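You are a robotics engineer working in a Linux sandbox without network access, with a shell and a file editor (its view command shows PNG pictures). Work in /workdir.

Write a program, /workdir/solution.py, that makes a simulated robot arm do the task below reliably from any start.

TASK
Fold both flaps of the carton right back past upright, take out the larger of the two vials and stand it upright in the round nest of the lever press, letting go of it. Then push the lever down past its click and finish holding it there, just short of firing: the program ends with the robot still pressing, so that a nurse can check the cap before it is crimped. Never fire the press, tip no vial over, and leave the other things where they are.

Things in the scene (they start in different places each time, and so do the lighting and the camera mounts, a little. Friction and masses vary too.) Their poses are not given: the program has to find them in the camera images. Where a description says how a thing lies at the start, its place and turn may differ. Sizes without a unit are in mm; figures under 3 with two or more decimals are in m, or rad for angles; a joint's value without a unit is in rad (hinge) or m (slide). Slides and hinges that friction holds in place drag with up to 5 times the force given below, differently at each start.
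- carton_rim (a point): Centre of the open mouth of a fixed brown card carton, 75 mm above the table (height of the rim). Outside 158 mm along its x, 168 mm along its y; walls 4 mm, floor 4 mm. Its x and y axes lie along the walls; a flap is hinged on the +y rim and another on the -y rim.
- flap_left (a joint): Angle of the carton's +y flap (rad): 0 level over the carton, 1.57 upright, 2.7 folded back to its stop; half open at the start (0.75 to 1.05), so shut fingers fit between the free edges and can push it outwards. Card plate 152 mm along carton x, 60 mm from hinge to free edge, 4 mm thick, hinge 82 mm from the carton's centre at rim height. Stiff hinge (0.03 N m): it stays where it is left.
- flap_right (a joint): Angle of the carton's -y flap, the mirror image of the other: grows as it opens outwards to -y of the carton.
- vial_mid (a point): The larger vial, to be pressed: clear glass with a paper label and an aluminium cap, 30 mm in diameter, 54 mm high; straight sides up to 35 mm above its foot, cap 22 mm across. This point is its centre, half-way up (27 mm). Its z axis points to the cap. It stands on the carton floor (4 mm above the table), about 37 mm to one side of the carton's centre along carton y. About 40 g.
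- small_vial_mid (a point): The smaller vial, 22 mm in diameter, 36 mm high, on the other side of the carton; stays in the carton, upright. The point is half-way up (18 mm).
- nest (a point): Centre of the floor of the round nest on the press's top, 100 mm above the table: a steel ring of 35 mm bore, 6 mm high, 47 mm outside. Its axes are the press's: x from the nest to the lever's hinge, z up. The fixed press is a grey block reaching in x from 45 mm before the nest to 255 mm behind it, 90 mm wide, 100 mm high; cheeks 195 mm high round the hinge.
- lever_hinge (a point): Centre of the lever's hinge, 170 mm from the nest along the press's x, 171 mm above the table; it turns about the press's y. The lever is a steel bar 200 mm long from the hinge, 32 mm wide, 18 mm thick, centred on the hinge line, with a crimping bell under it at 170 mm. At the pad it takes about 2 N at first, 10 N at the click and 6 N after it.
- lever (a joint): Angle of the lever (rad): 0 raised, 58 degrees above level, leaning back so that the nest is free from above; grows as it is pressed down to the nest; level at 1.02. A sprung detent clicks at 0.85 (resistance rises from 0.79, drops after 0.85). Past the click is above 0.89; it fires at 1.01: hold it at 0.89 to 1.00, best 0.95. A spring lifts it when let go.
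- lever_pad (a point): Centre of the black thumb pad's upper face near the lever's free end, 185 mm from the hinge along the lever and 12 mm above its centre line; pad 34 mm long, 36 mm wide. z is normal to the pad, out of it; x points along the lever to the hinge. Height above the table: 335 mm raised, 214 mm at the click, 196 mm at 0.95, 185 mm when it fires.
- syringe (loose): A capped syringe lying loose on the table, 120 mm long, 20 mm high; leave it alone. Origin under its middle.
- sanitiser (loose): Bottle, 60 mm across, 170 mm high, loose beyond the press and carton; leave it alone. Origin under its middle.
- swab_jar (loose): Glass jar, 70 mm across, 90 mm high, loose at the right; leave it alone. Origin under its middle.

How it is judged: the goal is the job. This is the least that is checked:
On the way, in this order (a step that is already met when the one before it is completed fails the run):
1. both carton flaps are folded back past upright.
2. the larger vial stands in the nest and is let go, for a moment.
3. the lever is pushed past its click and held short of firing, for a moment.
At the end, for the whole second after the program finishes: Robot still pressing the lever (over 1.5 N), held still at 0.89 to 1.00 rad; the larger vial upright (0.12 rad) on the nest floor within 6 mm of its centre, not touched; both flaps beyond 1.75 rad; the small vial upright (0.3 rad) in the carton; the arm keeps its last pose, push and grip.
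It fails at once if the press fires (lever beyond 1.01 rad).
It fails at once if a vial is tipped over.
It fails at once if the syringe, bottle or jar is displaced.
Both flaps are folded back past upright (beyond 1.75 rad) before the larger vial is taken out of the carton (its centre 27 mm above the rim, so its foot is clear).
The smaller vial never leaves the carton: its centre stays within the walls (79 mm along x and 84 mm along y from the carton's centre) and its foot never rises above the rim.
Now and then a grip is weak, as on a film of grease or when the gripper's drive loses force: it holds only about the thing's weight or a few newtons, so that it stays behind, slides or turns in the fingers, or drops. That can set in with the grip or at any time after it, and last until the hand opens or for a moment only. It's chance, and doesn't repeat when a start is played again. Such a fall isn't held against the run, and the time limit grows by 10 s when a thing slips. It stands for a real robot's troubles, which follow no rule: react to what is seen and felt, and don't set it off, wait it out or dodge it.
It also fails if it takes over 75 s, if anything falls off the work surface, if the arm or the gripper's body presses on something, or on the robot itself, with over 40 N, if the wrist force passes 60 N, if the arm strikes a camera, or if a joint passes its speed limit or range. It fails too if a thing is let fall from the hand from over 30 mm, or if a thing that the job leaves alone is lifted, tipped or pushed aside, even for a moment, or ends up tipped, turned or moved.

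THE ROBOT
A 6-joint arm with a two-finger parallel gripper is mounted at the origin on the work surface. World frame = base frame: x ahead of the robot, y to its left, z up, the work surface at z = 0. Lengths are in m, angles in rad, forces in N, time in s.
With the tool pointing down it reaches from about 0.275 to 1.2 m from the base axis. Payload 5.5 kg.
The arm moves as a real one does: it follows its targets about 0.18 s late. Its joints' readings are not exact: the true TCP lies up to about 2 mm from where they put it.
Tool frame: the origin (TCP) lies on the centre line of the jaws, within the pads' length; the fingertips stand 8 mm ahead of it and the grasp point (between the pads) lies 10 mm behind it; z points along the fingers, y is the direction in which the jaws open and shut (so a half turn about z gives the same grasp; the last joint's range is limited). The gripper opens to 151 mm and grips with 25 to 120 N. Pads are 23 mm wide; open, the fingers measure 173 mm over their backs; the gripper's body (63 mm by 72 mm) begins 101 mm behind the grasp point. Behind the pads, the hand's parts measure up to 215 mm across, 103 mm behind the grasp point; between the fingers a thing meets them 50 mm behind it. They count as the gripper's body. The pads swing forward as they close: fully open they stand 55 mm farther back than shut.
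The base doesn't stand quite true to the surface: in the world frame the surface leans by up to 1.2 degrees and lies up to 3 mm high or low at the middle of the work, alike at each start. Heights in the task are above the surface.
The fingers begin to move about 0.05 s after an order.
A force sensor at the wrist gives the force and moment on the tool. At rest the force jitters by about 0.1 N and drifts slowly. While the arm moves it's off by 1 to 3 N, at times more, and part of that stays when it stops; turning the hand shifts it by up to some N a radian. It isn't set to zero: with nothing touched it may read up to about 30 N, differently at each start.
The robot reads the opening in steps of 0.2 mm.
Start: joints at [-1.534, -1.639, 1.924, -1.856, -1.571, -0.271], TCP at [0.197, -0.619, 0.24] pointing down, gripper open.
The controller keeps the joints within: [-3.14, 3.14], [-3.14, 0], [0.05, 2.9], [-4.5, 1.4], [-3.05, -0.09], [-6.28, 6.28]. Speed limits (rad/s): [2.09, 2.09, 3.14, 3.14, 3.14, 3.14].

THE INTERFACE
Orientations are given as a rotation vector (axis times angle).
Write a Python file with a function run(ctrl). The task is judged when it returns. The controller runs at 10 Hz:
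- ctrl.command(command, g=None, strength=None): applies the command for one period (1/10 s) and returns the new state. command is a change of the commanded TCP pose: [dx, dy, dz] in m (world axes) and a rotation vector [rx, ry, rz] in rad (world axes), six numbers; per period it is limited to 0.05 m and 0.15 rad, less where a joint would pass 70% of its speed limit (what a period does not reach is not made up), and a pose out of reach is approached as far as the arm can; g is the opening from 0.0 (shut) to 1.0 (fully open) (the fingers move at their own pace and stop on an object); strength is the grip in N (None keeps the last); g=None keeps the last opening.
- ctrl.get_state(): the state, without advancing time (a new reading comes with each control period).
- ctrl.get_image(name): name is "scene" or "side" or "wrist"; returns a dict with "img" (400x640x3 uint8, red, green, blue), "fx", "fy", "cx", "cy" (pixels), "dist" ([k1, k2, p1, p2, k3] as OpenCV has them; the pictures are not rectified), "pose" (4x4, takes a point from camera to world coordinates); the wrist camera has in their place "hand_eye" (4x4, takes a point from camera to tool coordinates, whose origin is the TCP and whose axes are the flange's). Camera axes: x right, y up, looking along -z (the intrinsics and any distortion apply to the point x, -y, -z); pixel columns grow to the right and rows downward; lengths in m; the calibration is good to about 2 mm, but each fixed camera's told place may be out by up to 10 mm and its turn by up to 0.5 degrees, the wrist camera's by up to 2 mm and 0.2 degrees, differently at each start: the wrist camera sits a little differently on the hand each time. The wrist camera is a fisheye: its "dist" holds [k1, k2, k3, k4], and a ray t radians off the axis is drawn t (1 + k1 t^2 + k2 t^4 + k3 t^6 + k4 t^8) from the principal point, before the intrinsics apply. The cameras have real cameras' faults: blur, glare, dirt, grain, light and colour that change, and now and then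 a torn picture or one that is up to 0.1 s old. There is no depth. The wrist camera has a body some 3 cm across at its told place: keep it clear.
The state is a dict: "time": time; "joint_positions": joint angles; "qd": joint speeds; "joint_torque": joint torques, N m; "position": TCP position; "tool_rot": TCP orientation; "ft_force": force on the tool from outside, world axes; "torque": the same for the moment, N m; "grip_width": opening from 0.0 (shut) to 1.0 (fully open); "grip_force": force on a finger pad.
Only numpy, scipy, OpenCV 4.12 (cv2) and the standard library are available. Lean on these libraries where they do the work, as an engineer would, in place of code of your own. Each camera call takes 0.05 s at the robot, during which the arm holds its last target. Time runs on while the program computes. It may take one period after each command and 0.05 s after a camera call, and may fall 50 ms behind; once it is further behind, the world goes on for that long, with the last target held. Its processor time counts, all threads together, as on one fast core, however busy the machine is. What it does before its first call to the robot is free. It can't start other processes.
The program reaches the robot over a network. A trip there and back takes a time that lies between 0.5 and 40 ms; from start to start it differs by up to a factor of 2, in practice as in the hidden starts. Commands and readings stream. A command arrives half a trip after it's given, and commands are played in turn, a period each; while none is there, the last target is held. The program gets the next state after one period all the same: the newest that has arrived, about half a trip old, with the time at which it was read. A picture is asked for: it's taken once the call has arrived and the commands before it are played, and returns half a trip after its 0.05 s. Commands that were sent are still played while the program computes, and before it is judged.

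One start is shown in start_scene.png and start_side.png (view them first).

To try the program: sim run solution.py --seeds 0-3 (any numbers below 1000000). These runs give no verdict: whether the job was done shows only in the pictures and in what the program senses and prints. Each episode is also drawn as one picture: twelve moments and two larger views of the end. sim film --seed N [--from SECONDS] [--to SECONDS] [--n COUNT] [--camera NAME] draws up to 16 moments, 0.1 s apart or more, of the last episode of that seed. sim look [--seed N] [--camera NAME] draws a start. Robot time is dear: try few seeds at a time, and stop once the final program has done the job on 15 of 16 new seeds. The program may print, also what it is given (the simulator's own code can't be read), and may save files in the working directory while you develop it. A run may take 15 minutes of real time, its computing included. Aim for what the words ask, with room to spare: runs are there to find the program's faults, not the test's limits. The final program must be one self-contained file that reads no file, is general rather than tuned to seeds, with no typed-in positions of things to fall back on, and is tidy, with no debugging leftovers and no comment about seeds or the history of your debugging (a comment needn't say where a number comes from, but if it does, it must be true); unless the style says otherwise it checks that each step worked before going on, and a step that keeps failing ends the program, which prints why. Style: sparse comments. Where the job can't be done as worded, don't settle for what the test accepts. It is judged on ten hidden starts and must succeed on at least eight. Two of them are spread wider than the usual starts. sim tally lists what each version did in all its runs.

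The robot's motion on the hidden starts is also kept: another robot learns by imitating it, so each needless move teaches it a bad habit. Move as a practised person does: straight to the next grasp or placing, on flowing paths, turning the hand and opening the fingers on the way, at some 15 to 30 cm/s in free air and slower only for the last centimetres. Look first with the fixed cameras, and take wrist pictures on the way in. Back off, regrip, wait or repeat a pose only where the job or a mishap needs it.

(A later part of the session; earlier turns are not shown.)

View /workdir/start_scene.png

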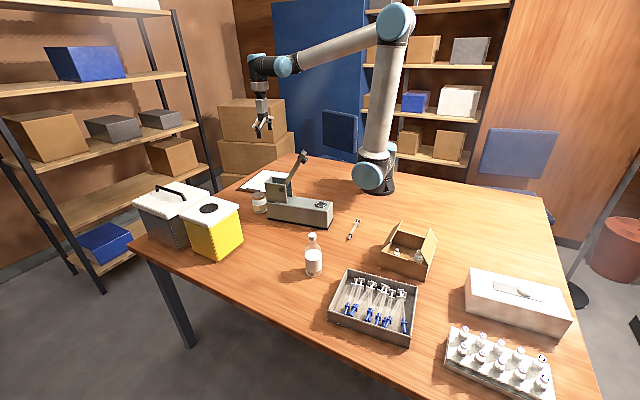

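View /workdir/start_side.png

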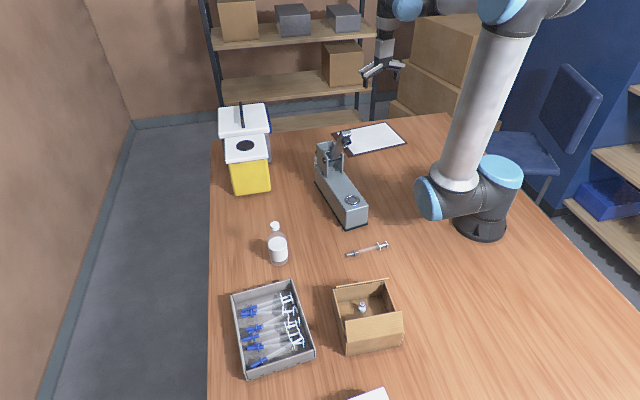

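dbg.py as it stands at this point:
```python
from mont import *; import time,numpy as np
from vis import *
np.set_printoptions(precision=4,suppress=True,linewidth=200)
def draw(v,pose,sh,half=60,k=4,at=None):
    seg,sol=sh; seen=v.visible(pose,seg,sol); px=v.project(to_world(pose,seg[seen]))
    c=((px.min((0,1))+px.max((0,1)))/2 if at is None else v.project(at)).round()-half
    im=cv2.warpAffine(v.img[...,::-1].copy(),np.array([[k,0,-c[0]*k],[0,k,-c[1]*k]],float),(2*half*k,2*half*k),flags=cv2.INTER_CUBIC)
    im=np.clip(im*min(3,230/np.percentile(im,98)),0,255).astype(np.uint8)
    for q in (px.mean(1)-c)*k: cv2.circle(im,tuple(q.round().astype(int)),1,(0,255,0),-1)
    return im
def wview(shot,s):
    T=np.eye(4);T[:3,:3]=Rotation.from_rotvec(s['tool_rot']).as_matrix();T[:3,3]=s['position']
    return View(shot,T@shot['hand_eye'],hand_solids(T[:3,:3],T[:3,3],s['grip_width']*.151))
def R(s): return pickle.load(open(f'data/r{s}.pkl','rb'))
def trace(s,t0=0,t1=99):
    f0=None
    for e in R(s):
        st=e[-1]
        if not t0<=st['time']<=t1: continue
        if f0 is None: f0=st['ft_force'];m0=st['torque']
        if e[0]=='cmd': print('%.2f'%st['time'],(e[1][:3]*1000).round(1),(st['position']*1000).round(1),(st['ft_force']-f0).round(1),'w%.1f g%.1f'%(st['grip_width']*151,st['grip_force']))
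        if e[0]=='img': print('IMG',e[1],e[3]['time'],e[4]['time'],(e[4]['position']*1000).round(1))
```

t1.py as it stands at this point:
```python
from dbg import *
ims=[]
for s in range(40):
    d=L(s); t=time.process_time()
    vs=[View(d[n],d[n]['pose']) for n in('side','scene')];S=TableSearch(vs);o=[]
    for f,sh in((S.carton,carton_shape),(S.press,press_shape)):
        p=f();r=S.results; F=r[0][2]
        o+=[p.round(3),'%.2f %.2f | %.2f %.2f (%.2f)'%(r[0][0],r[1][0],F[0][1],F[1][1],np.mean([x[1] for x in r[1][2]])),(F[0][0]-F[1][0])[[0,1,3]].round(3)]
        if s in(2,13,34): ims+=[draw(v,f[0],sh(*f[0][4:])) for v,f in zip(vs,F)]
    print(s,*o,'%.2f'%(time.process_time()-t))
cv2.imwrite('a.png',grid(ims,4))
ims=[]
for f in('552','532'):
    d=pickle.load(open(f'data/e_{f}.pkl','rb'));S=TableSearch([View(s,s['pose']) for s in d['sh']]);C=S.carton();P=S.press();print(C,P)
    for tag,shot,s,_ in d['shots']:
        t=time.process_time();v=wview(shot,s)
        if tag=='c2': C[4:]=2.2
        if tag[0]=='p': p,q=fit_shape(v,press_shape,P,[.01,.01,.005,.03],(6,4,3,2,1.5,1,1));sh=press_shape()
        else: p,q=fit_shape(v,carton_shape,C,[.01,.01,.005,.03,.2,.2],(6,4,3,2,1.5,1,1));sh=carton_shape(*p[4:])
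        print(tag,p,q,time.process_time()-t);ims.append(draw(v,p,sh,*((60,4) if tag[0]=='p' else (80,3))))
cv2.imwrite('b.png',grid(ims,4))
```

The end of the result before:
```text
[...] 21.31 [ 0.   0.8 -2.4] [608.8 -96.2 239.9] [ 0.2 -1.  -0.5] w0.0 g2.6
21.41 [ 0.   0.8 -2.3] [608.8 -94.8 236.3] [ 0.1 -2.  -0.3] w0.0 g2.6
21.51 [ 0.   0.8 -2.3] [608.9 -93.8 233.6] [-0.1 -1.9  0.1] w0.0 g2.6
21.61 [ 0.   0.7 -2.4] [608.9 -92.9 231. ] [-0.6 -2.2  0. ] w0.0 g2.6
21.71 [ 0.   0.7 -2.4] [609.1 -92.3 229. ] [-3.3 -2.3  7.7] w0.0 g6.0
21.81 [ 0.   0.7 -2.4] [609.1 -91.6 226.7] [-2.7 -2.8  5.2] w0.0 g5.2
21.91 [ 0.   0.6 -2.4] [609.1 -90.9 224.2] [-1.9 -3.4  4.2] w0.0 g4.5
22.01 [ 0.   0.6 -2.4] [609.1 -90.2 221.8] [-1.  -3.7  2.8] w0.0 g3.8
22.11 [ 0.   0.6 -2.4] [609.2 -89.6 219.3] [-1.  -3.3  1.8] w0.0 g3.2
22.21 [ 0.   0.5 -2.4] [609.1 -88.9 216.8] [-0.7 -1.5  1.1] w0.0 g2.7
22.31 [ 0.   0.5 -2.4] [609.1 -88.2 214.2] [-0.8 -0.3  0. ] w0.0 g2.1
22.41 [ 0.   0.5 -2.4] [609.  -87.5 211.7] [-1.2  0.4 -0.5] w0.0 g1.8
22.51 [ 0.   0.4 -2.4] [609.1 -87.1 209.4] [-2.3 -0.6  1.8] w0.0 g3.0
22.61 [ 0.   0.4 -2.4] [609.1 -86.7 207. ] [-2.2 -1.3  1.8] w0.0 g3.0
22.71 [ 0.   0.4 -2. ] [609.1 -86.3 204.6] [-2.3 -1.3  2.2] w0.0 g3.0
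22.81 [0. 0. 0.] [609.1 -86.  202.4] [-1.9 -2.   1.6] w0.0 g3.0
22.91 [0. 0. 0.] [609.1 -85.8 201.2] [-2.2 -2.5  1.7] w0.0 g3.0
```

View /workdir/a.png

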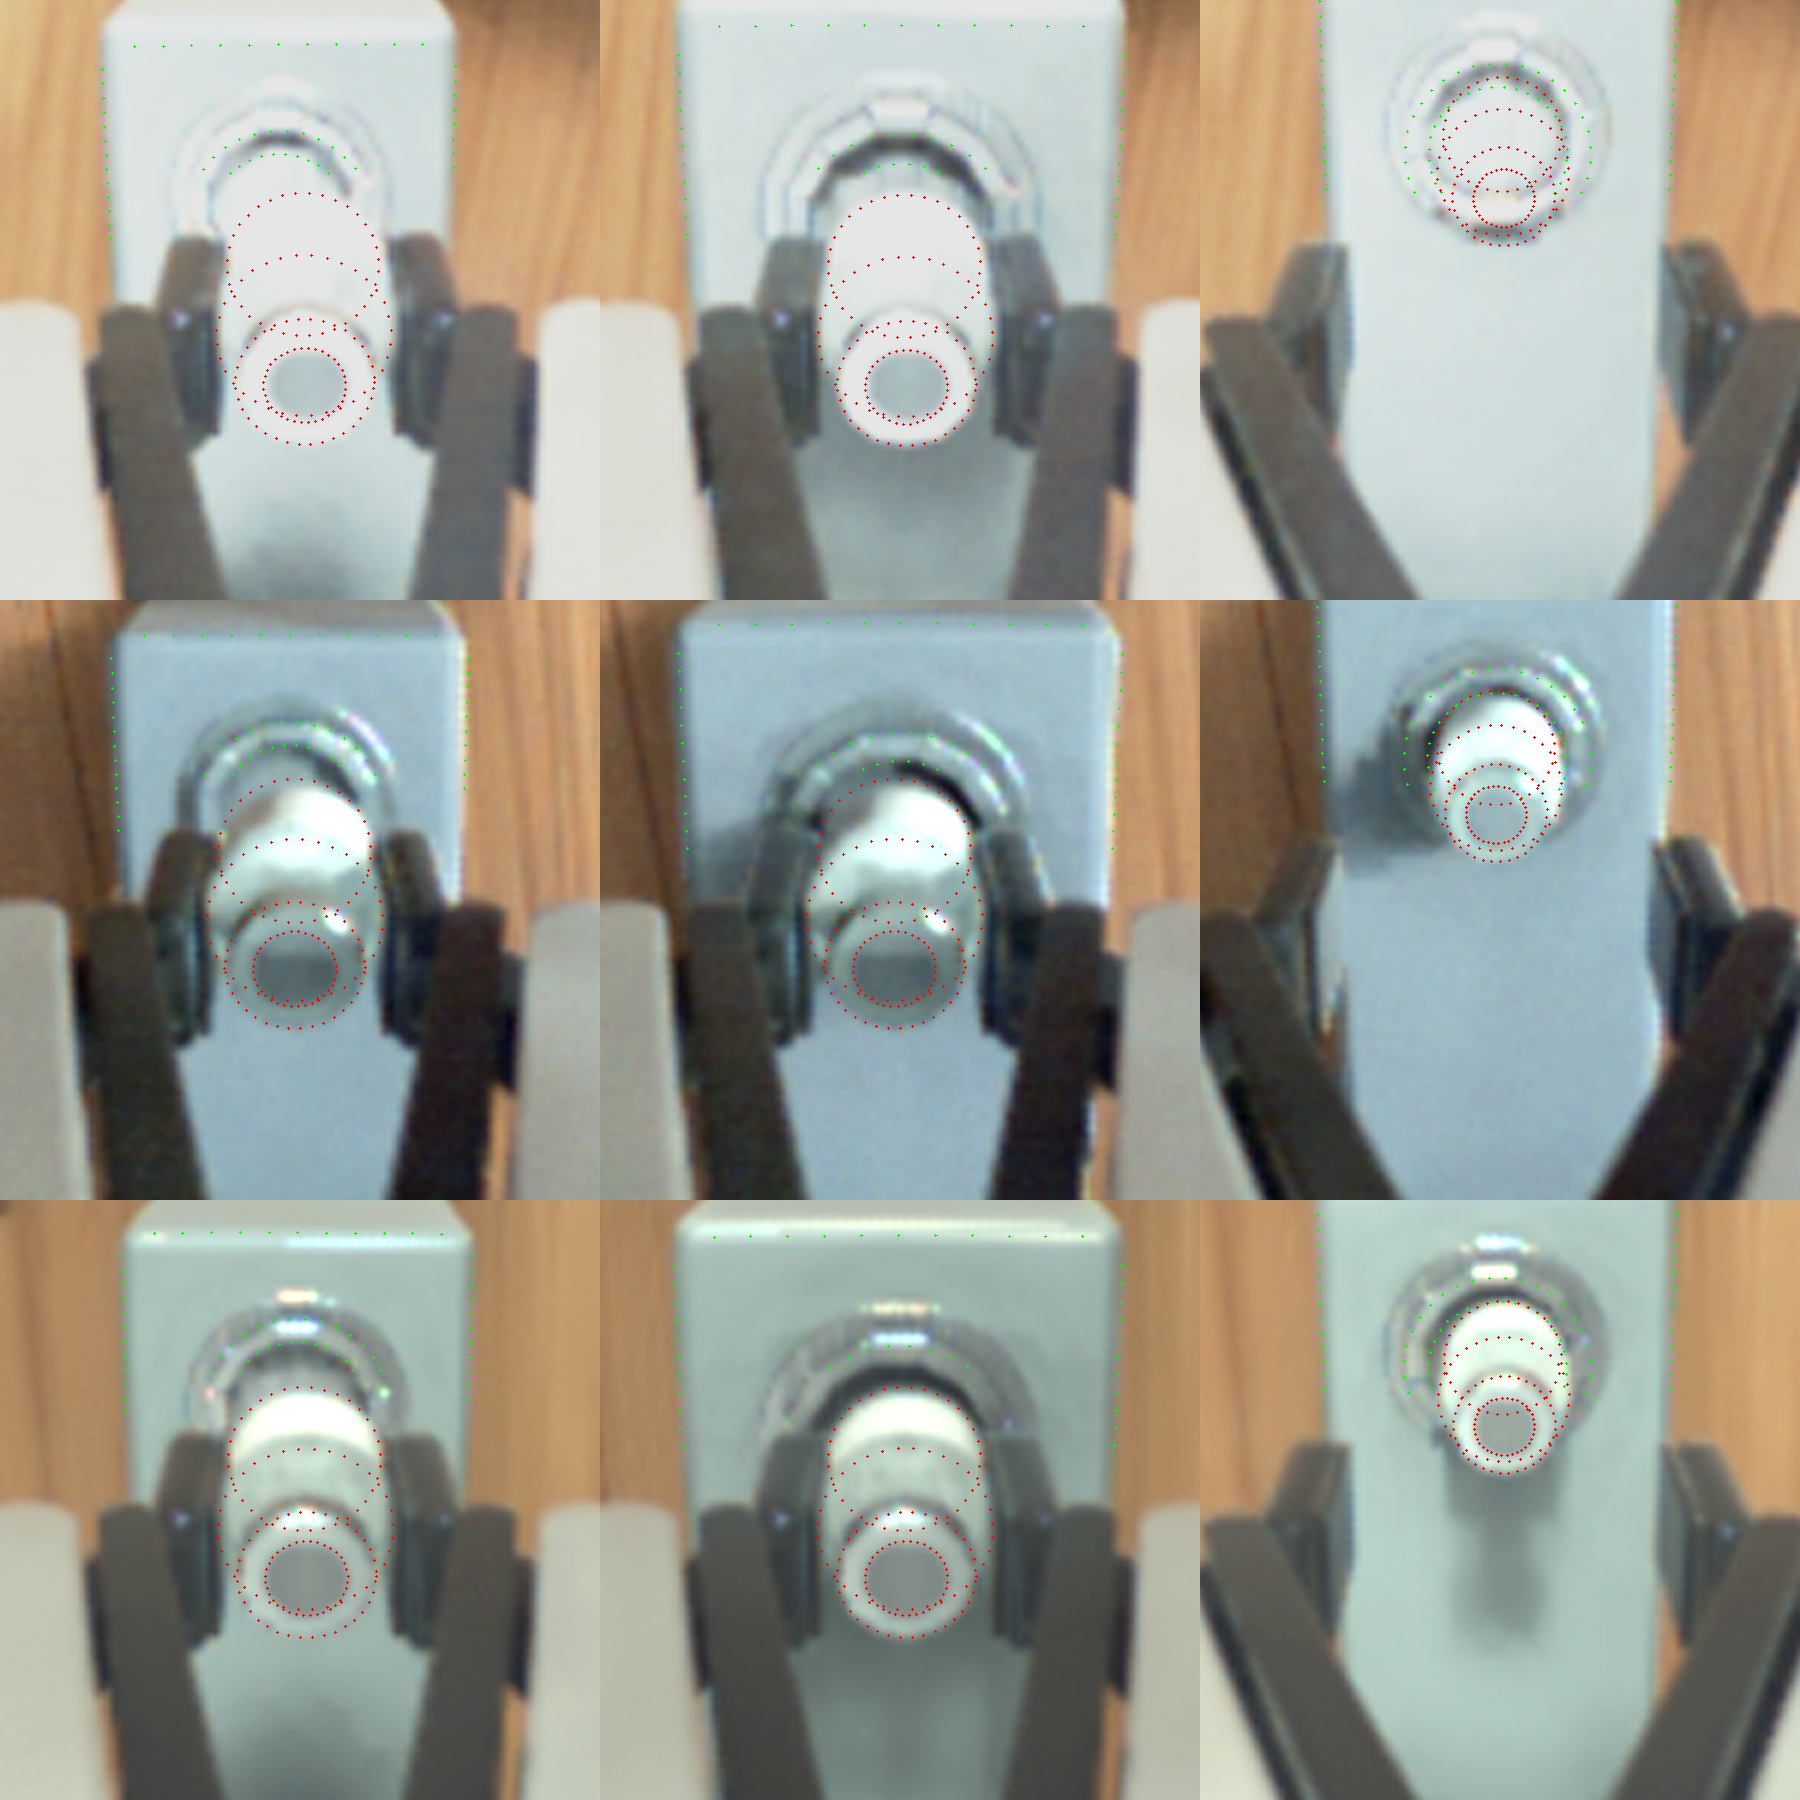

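```bash
cd /workdir; cat > t3.py <<'E'
from dbg import *
from scipy.signal import find_peaks
V=[]
for f,P in(('552',[0.4634,-0.1136,-0.004,-1.428]),('532',[0.6285,-0.0996,-0.002,-1.683])):
    d=pickle.load(open(f'data/e_{f}.pkl','rb'))
    V+=[(wview(sh,s),np.array(P)) for _,sh,s,_ in d['shots'][:4]]
RING=edges(circle(.0175,.106),circle(.0235,.106),circle(.0285,.101))
ims=[]
for v,P in V:
    p,q=fit_shape(v,lambda:(RING,[]),P,[.003,.003,.0001,.001],(1.5,1,1));print(p,q)
    def prof(name,fn,rs):
        y=[]
        for r in rs:
            S=fn(r);S=S[v.visible(p,S,[])]
            y.append(v.edge_profiles(to_world(p,S),np.array([-.5,0,.5]))[2][:,1].mean())
        k=find_peaks(y,prominence=.04)[0];print('  ',name,[(float(round(rs[i]*1e3,1)),round(float(y[i]),2)) for i in k])
    rs=np.arange(.036,.056,.0002)
    prof('ring',lambda r:edges(circle(r,.104)),np.arange(.012,.034,.0002))
    for sg in(-1,1):prof('side',lambda r:chain([(-.035,sg*r,.098),(.02,sg*r,.098)]),rs)
    prof('front top',lambda r:chain([(-r,-.035,.099),(-r,.035,.099)]),rs)
    prof('front foot',lambda r:chain([(-r,-.035,.004),(-r,.035,.004)]),rs)
    g=np.arange(-.06,.06,.00025);im=cv2.remap(v.img,v.project(to_world(p,plane(g,g,.104))).astype('f'),None,cv2.INTER_CUBIC)[...,::-1]
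    im=cv2.normalize(im,None,0,255,cv2.NORM_MINMAX)
    for r in(.0175,.0235,.0285):
        for c in circle(r,0,24): cv2.circle(im,(int(240+c[0]*4000),int(240+c[1]*4000)),1,(0,0,255),-1)
    cv2.rectangle(im,(60,60),(420,479),(0,255,0));ims.append(im)
cv2.imwrite('a.png',grid(ims,4))
E
python3 t3.py
```

View /workdir/a.png

```text
[ 0.4623 -0.1179 -0.004  -1.428 ] 0.280742883682251
   ring [(16.6, 0.54), (24.2, 0.5)]
   side [(46.2, 0.7)]
   side [(43.4, 0.73)]
   front top [(44.2, 0.25), (52.2, 0.74)]
   front foot [(50.2, 0.12)]
[ 0.4634 -0.1191 -0.004  -1.428 ] 0.2422315925359726
   ring [(17.6, 0.5), (24.2, 0.46)]
   side [(44.8, 0.81), (54.8, 0.44)]
   side [(45.0, 0.82)]
   front top [(44.2, 0.28)]
   front foot [(50.6, 0.84)]
[ 0.4633 -0.1187 -0.004  -1.428 ] 0.21146132051944733
   ring [(17.0, 0.64), (21.4, 0.64), (26.2, 0.34), (31.4, 0.28)]
   side [(43.6, 0.82), (49.8, 0.46), (54.4, 0.29)]
   side [(45.2, 0.81)]
   front top [(44.8, 0.35), (51.2, 0.34)]
   front foot [(50.4, 0.88)]
[ 0.4631 -0.1193 -0.004  -1.428 ] 0.1787700206041336
Traceback (most recent call last):
  File "/workdir/t3.py", line 18, in <module>
    prof('ring',lambda r:edges(circle(r,.104)),np.arange(.012,.034,.0002))
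    ~~~~^^^^^^^^^^^^^^^^^^^^^^^^^^^^^^^^^^^^^^^^^^^^^^^^^^^^^^^^^^^^^^^^^^
  File "/workdir/t3.py", line 15, in prof
    y.append(v.edge_profiles(to_world(p,S),np.array([-.5,0,.5]))[2][:,1].mean())
             ~~~~~~~~~~~~~~~^^^^^^^^^^^^^^^^^^^^^^^^^^^^^^^^^^^^
  File "/workdir/vis.py", line 177, in edge_profiles
    colour = sum(sample(self.log, across + k * along[:, None]) for k in (-1.5, 0, 1.5)) / 3
             ~~~^^^^^^^^^^^^^^^^^^^^^^^^^^^^^^^^^^^^^^^^^^^^^^^^^^^^^^^^^^^^^^^^^^^^^^^
  File "/workdir/vis.py", line 177, in <genexpr>
    colour = sum(sample(self.log, across + k * along[:, None]) for k in (-1.5, 0, 1.5)) / 3
                 ~~~~~~^^^^^^^^^^^^^^^^^^^^^^^^^^^^^^^^^^^^^^^
  File "/workdir/vis.py", line 183, in sample
    return cv2.remap(image, pixels.astype(np.float32), None, cv2.INTER_LINEAR, borderMode=cv2.BORDER_REPLICATE)
           ~~~~~~~~~^^^^^^^^^^^^^^^^^^^^^^^^^^^^^^^^^^^^^^^^^^^^^^^^^^^^^^^^^^^^^^^^^^^^^^^^^^^^^^^^^^^^^^^^^^^
cv2.error: OpenCV(4.12.0) /io/opencv/modules/imgproc/src/imgwarp.cpp:1703: error: (-215:Assertion failed) !_map1.empty() in function 'remap'
```

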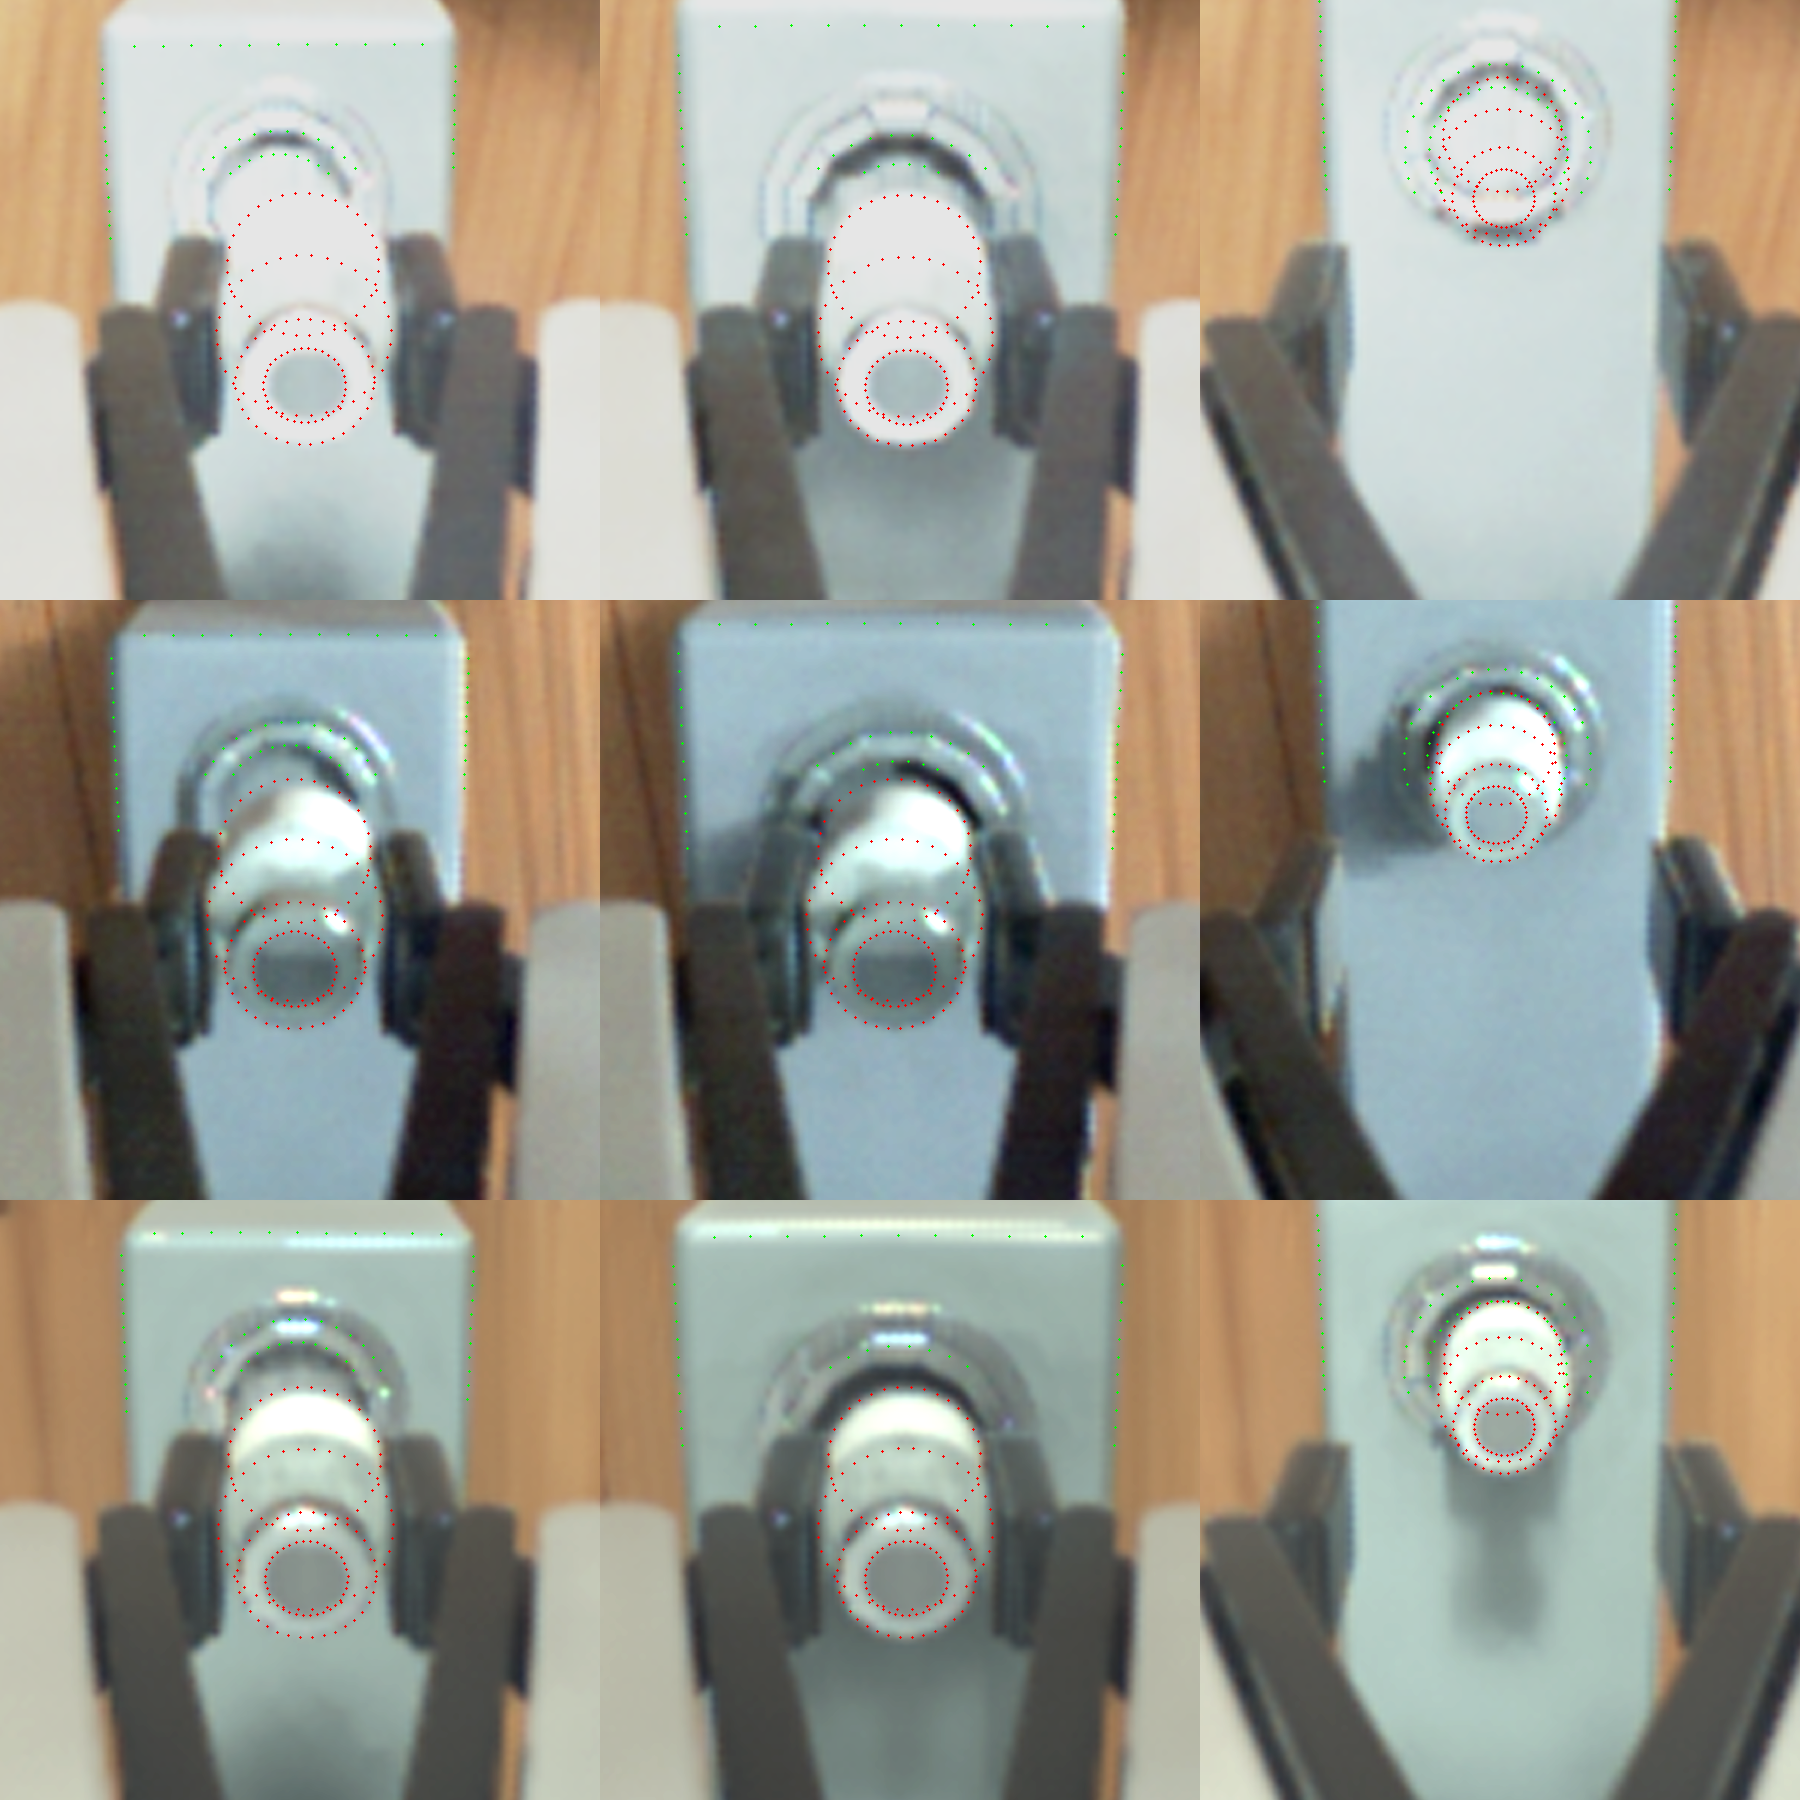

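```bash
cd /workdir; sed -i "s/d\['shots'\]\[:4\]/d['shots'][:3]/; s/grid(ims,4)/grid(ims,3)/; s/print(p,q)/print(p,q,'at guess',edge_support(v,P,RING,[]))/" t3.py; python3 t3.py
```

View /workdir/a.png

```text
[ 0.4623 -0.1179 -0.004  -1.428 ] 0.280742883682251 at guess 0.22611290216445923
   ring [(16.6, 0.54), (24.2, 0.5)]
   side [(46.2, 0.7)]
   side [(43.4, 0.73)]
   front top [(44.2, 0.25), (52.2, 0.74)]
   front foot [(50.2, 0.12)]
[ 0.4634 -0.1191 -0.004  -1.428 ] 0.2422315925359726 at guess 0.18066637217998505
   ring [(17.6, 0.5), (24.2, 0.46)]
   side [(44.8, 0.81), (54.8, 0.44)]
   side [(45.0, 0.82)]
   front top [(44.2, 0.28)]
   front foot [(50.6, 0.84)]
[ 0.4633 -0.1187 -0.004  -1.428 ] 0.21146132051944733 at guess 0.18660807609558105
   ring [(17.0, 0.64), (21.4, 0.64), (26.2, 0.34), (31.4, 0.28)]
   side [(43.6, 0.82), (49.8, 0.46), (54.4, 0.29)]
   side [(45.2, 0.81)]
   front top [(44.8, 0.35), (51.2, 0.34)]
   front foot [(50.4, 0.88)]
[ 0.6267 -0.0966 -0.002  -1.683 ] 0.18414688110351562 at guess 0.19543631374835968
   ring [(17.2, 0.7), (19.8, 0.6), (23.6, 0.64), (29.6, 0.53)]
   side [(44.2, 0.83)]
   side [(37.8, 0.54), (45.4, 0.81)]
   front top [(45.0, 0.84)]
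   front foot []
[ 0.6283 -0.0986 -0.002  -1.683 ] 0.2173917144536972 at guess 0.21939437091350555
   ring [(17.4, 0.75), (23.0, 0.67), (29.4, 0.59)]
   side [(44.2, 0.85)]
   side [(45.2, 0.81), (52.6, 0.26)]
   front top [(43.6, 0.68), (50.8, 0.84)]
   front foot [(43.6, 0.84)]
[ 0.628 -0.099 -0.002 -1.683] 0.17687755823135376 at guess 0.1694125235080719
   ring [(17.8, 0.79), (22.8, 0.76), (27.0, 0.64)]
   side [(44.8, 0.83)]
   side [(39.8, 0.47), (45.6, 0.81)]
   front top [(38.4, 0.21), (44.6, 0.62), (55.2, 0.85)]
   front foot [(44.8, 0.85), (48.6, 0.72)]
```

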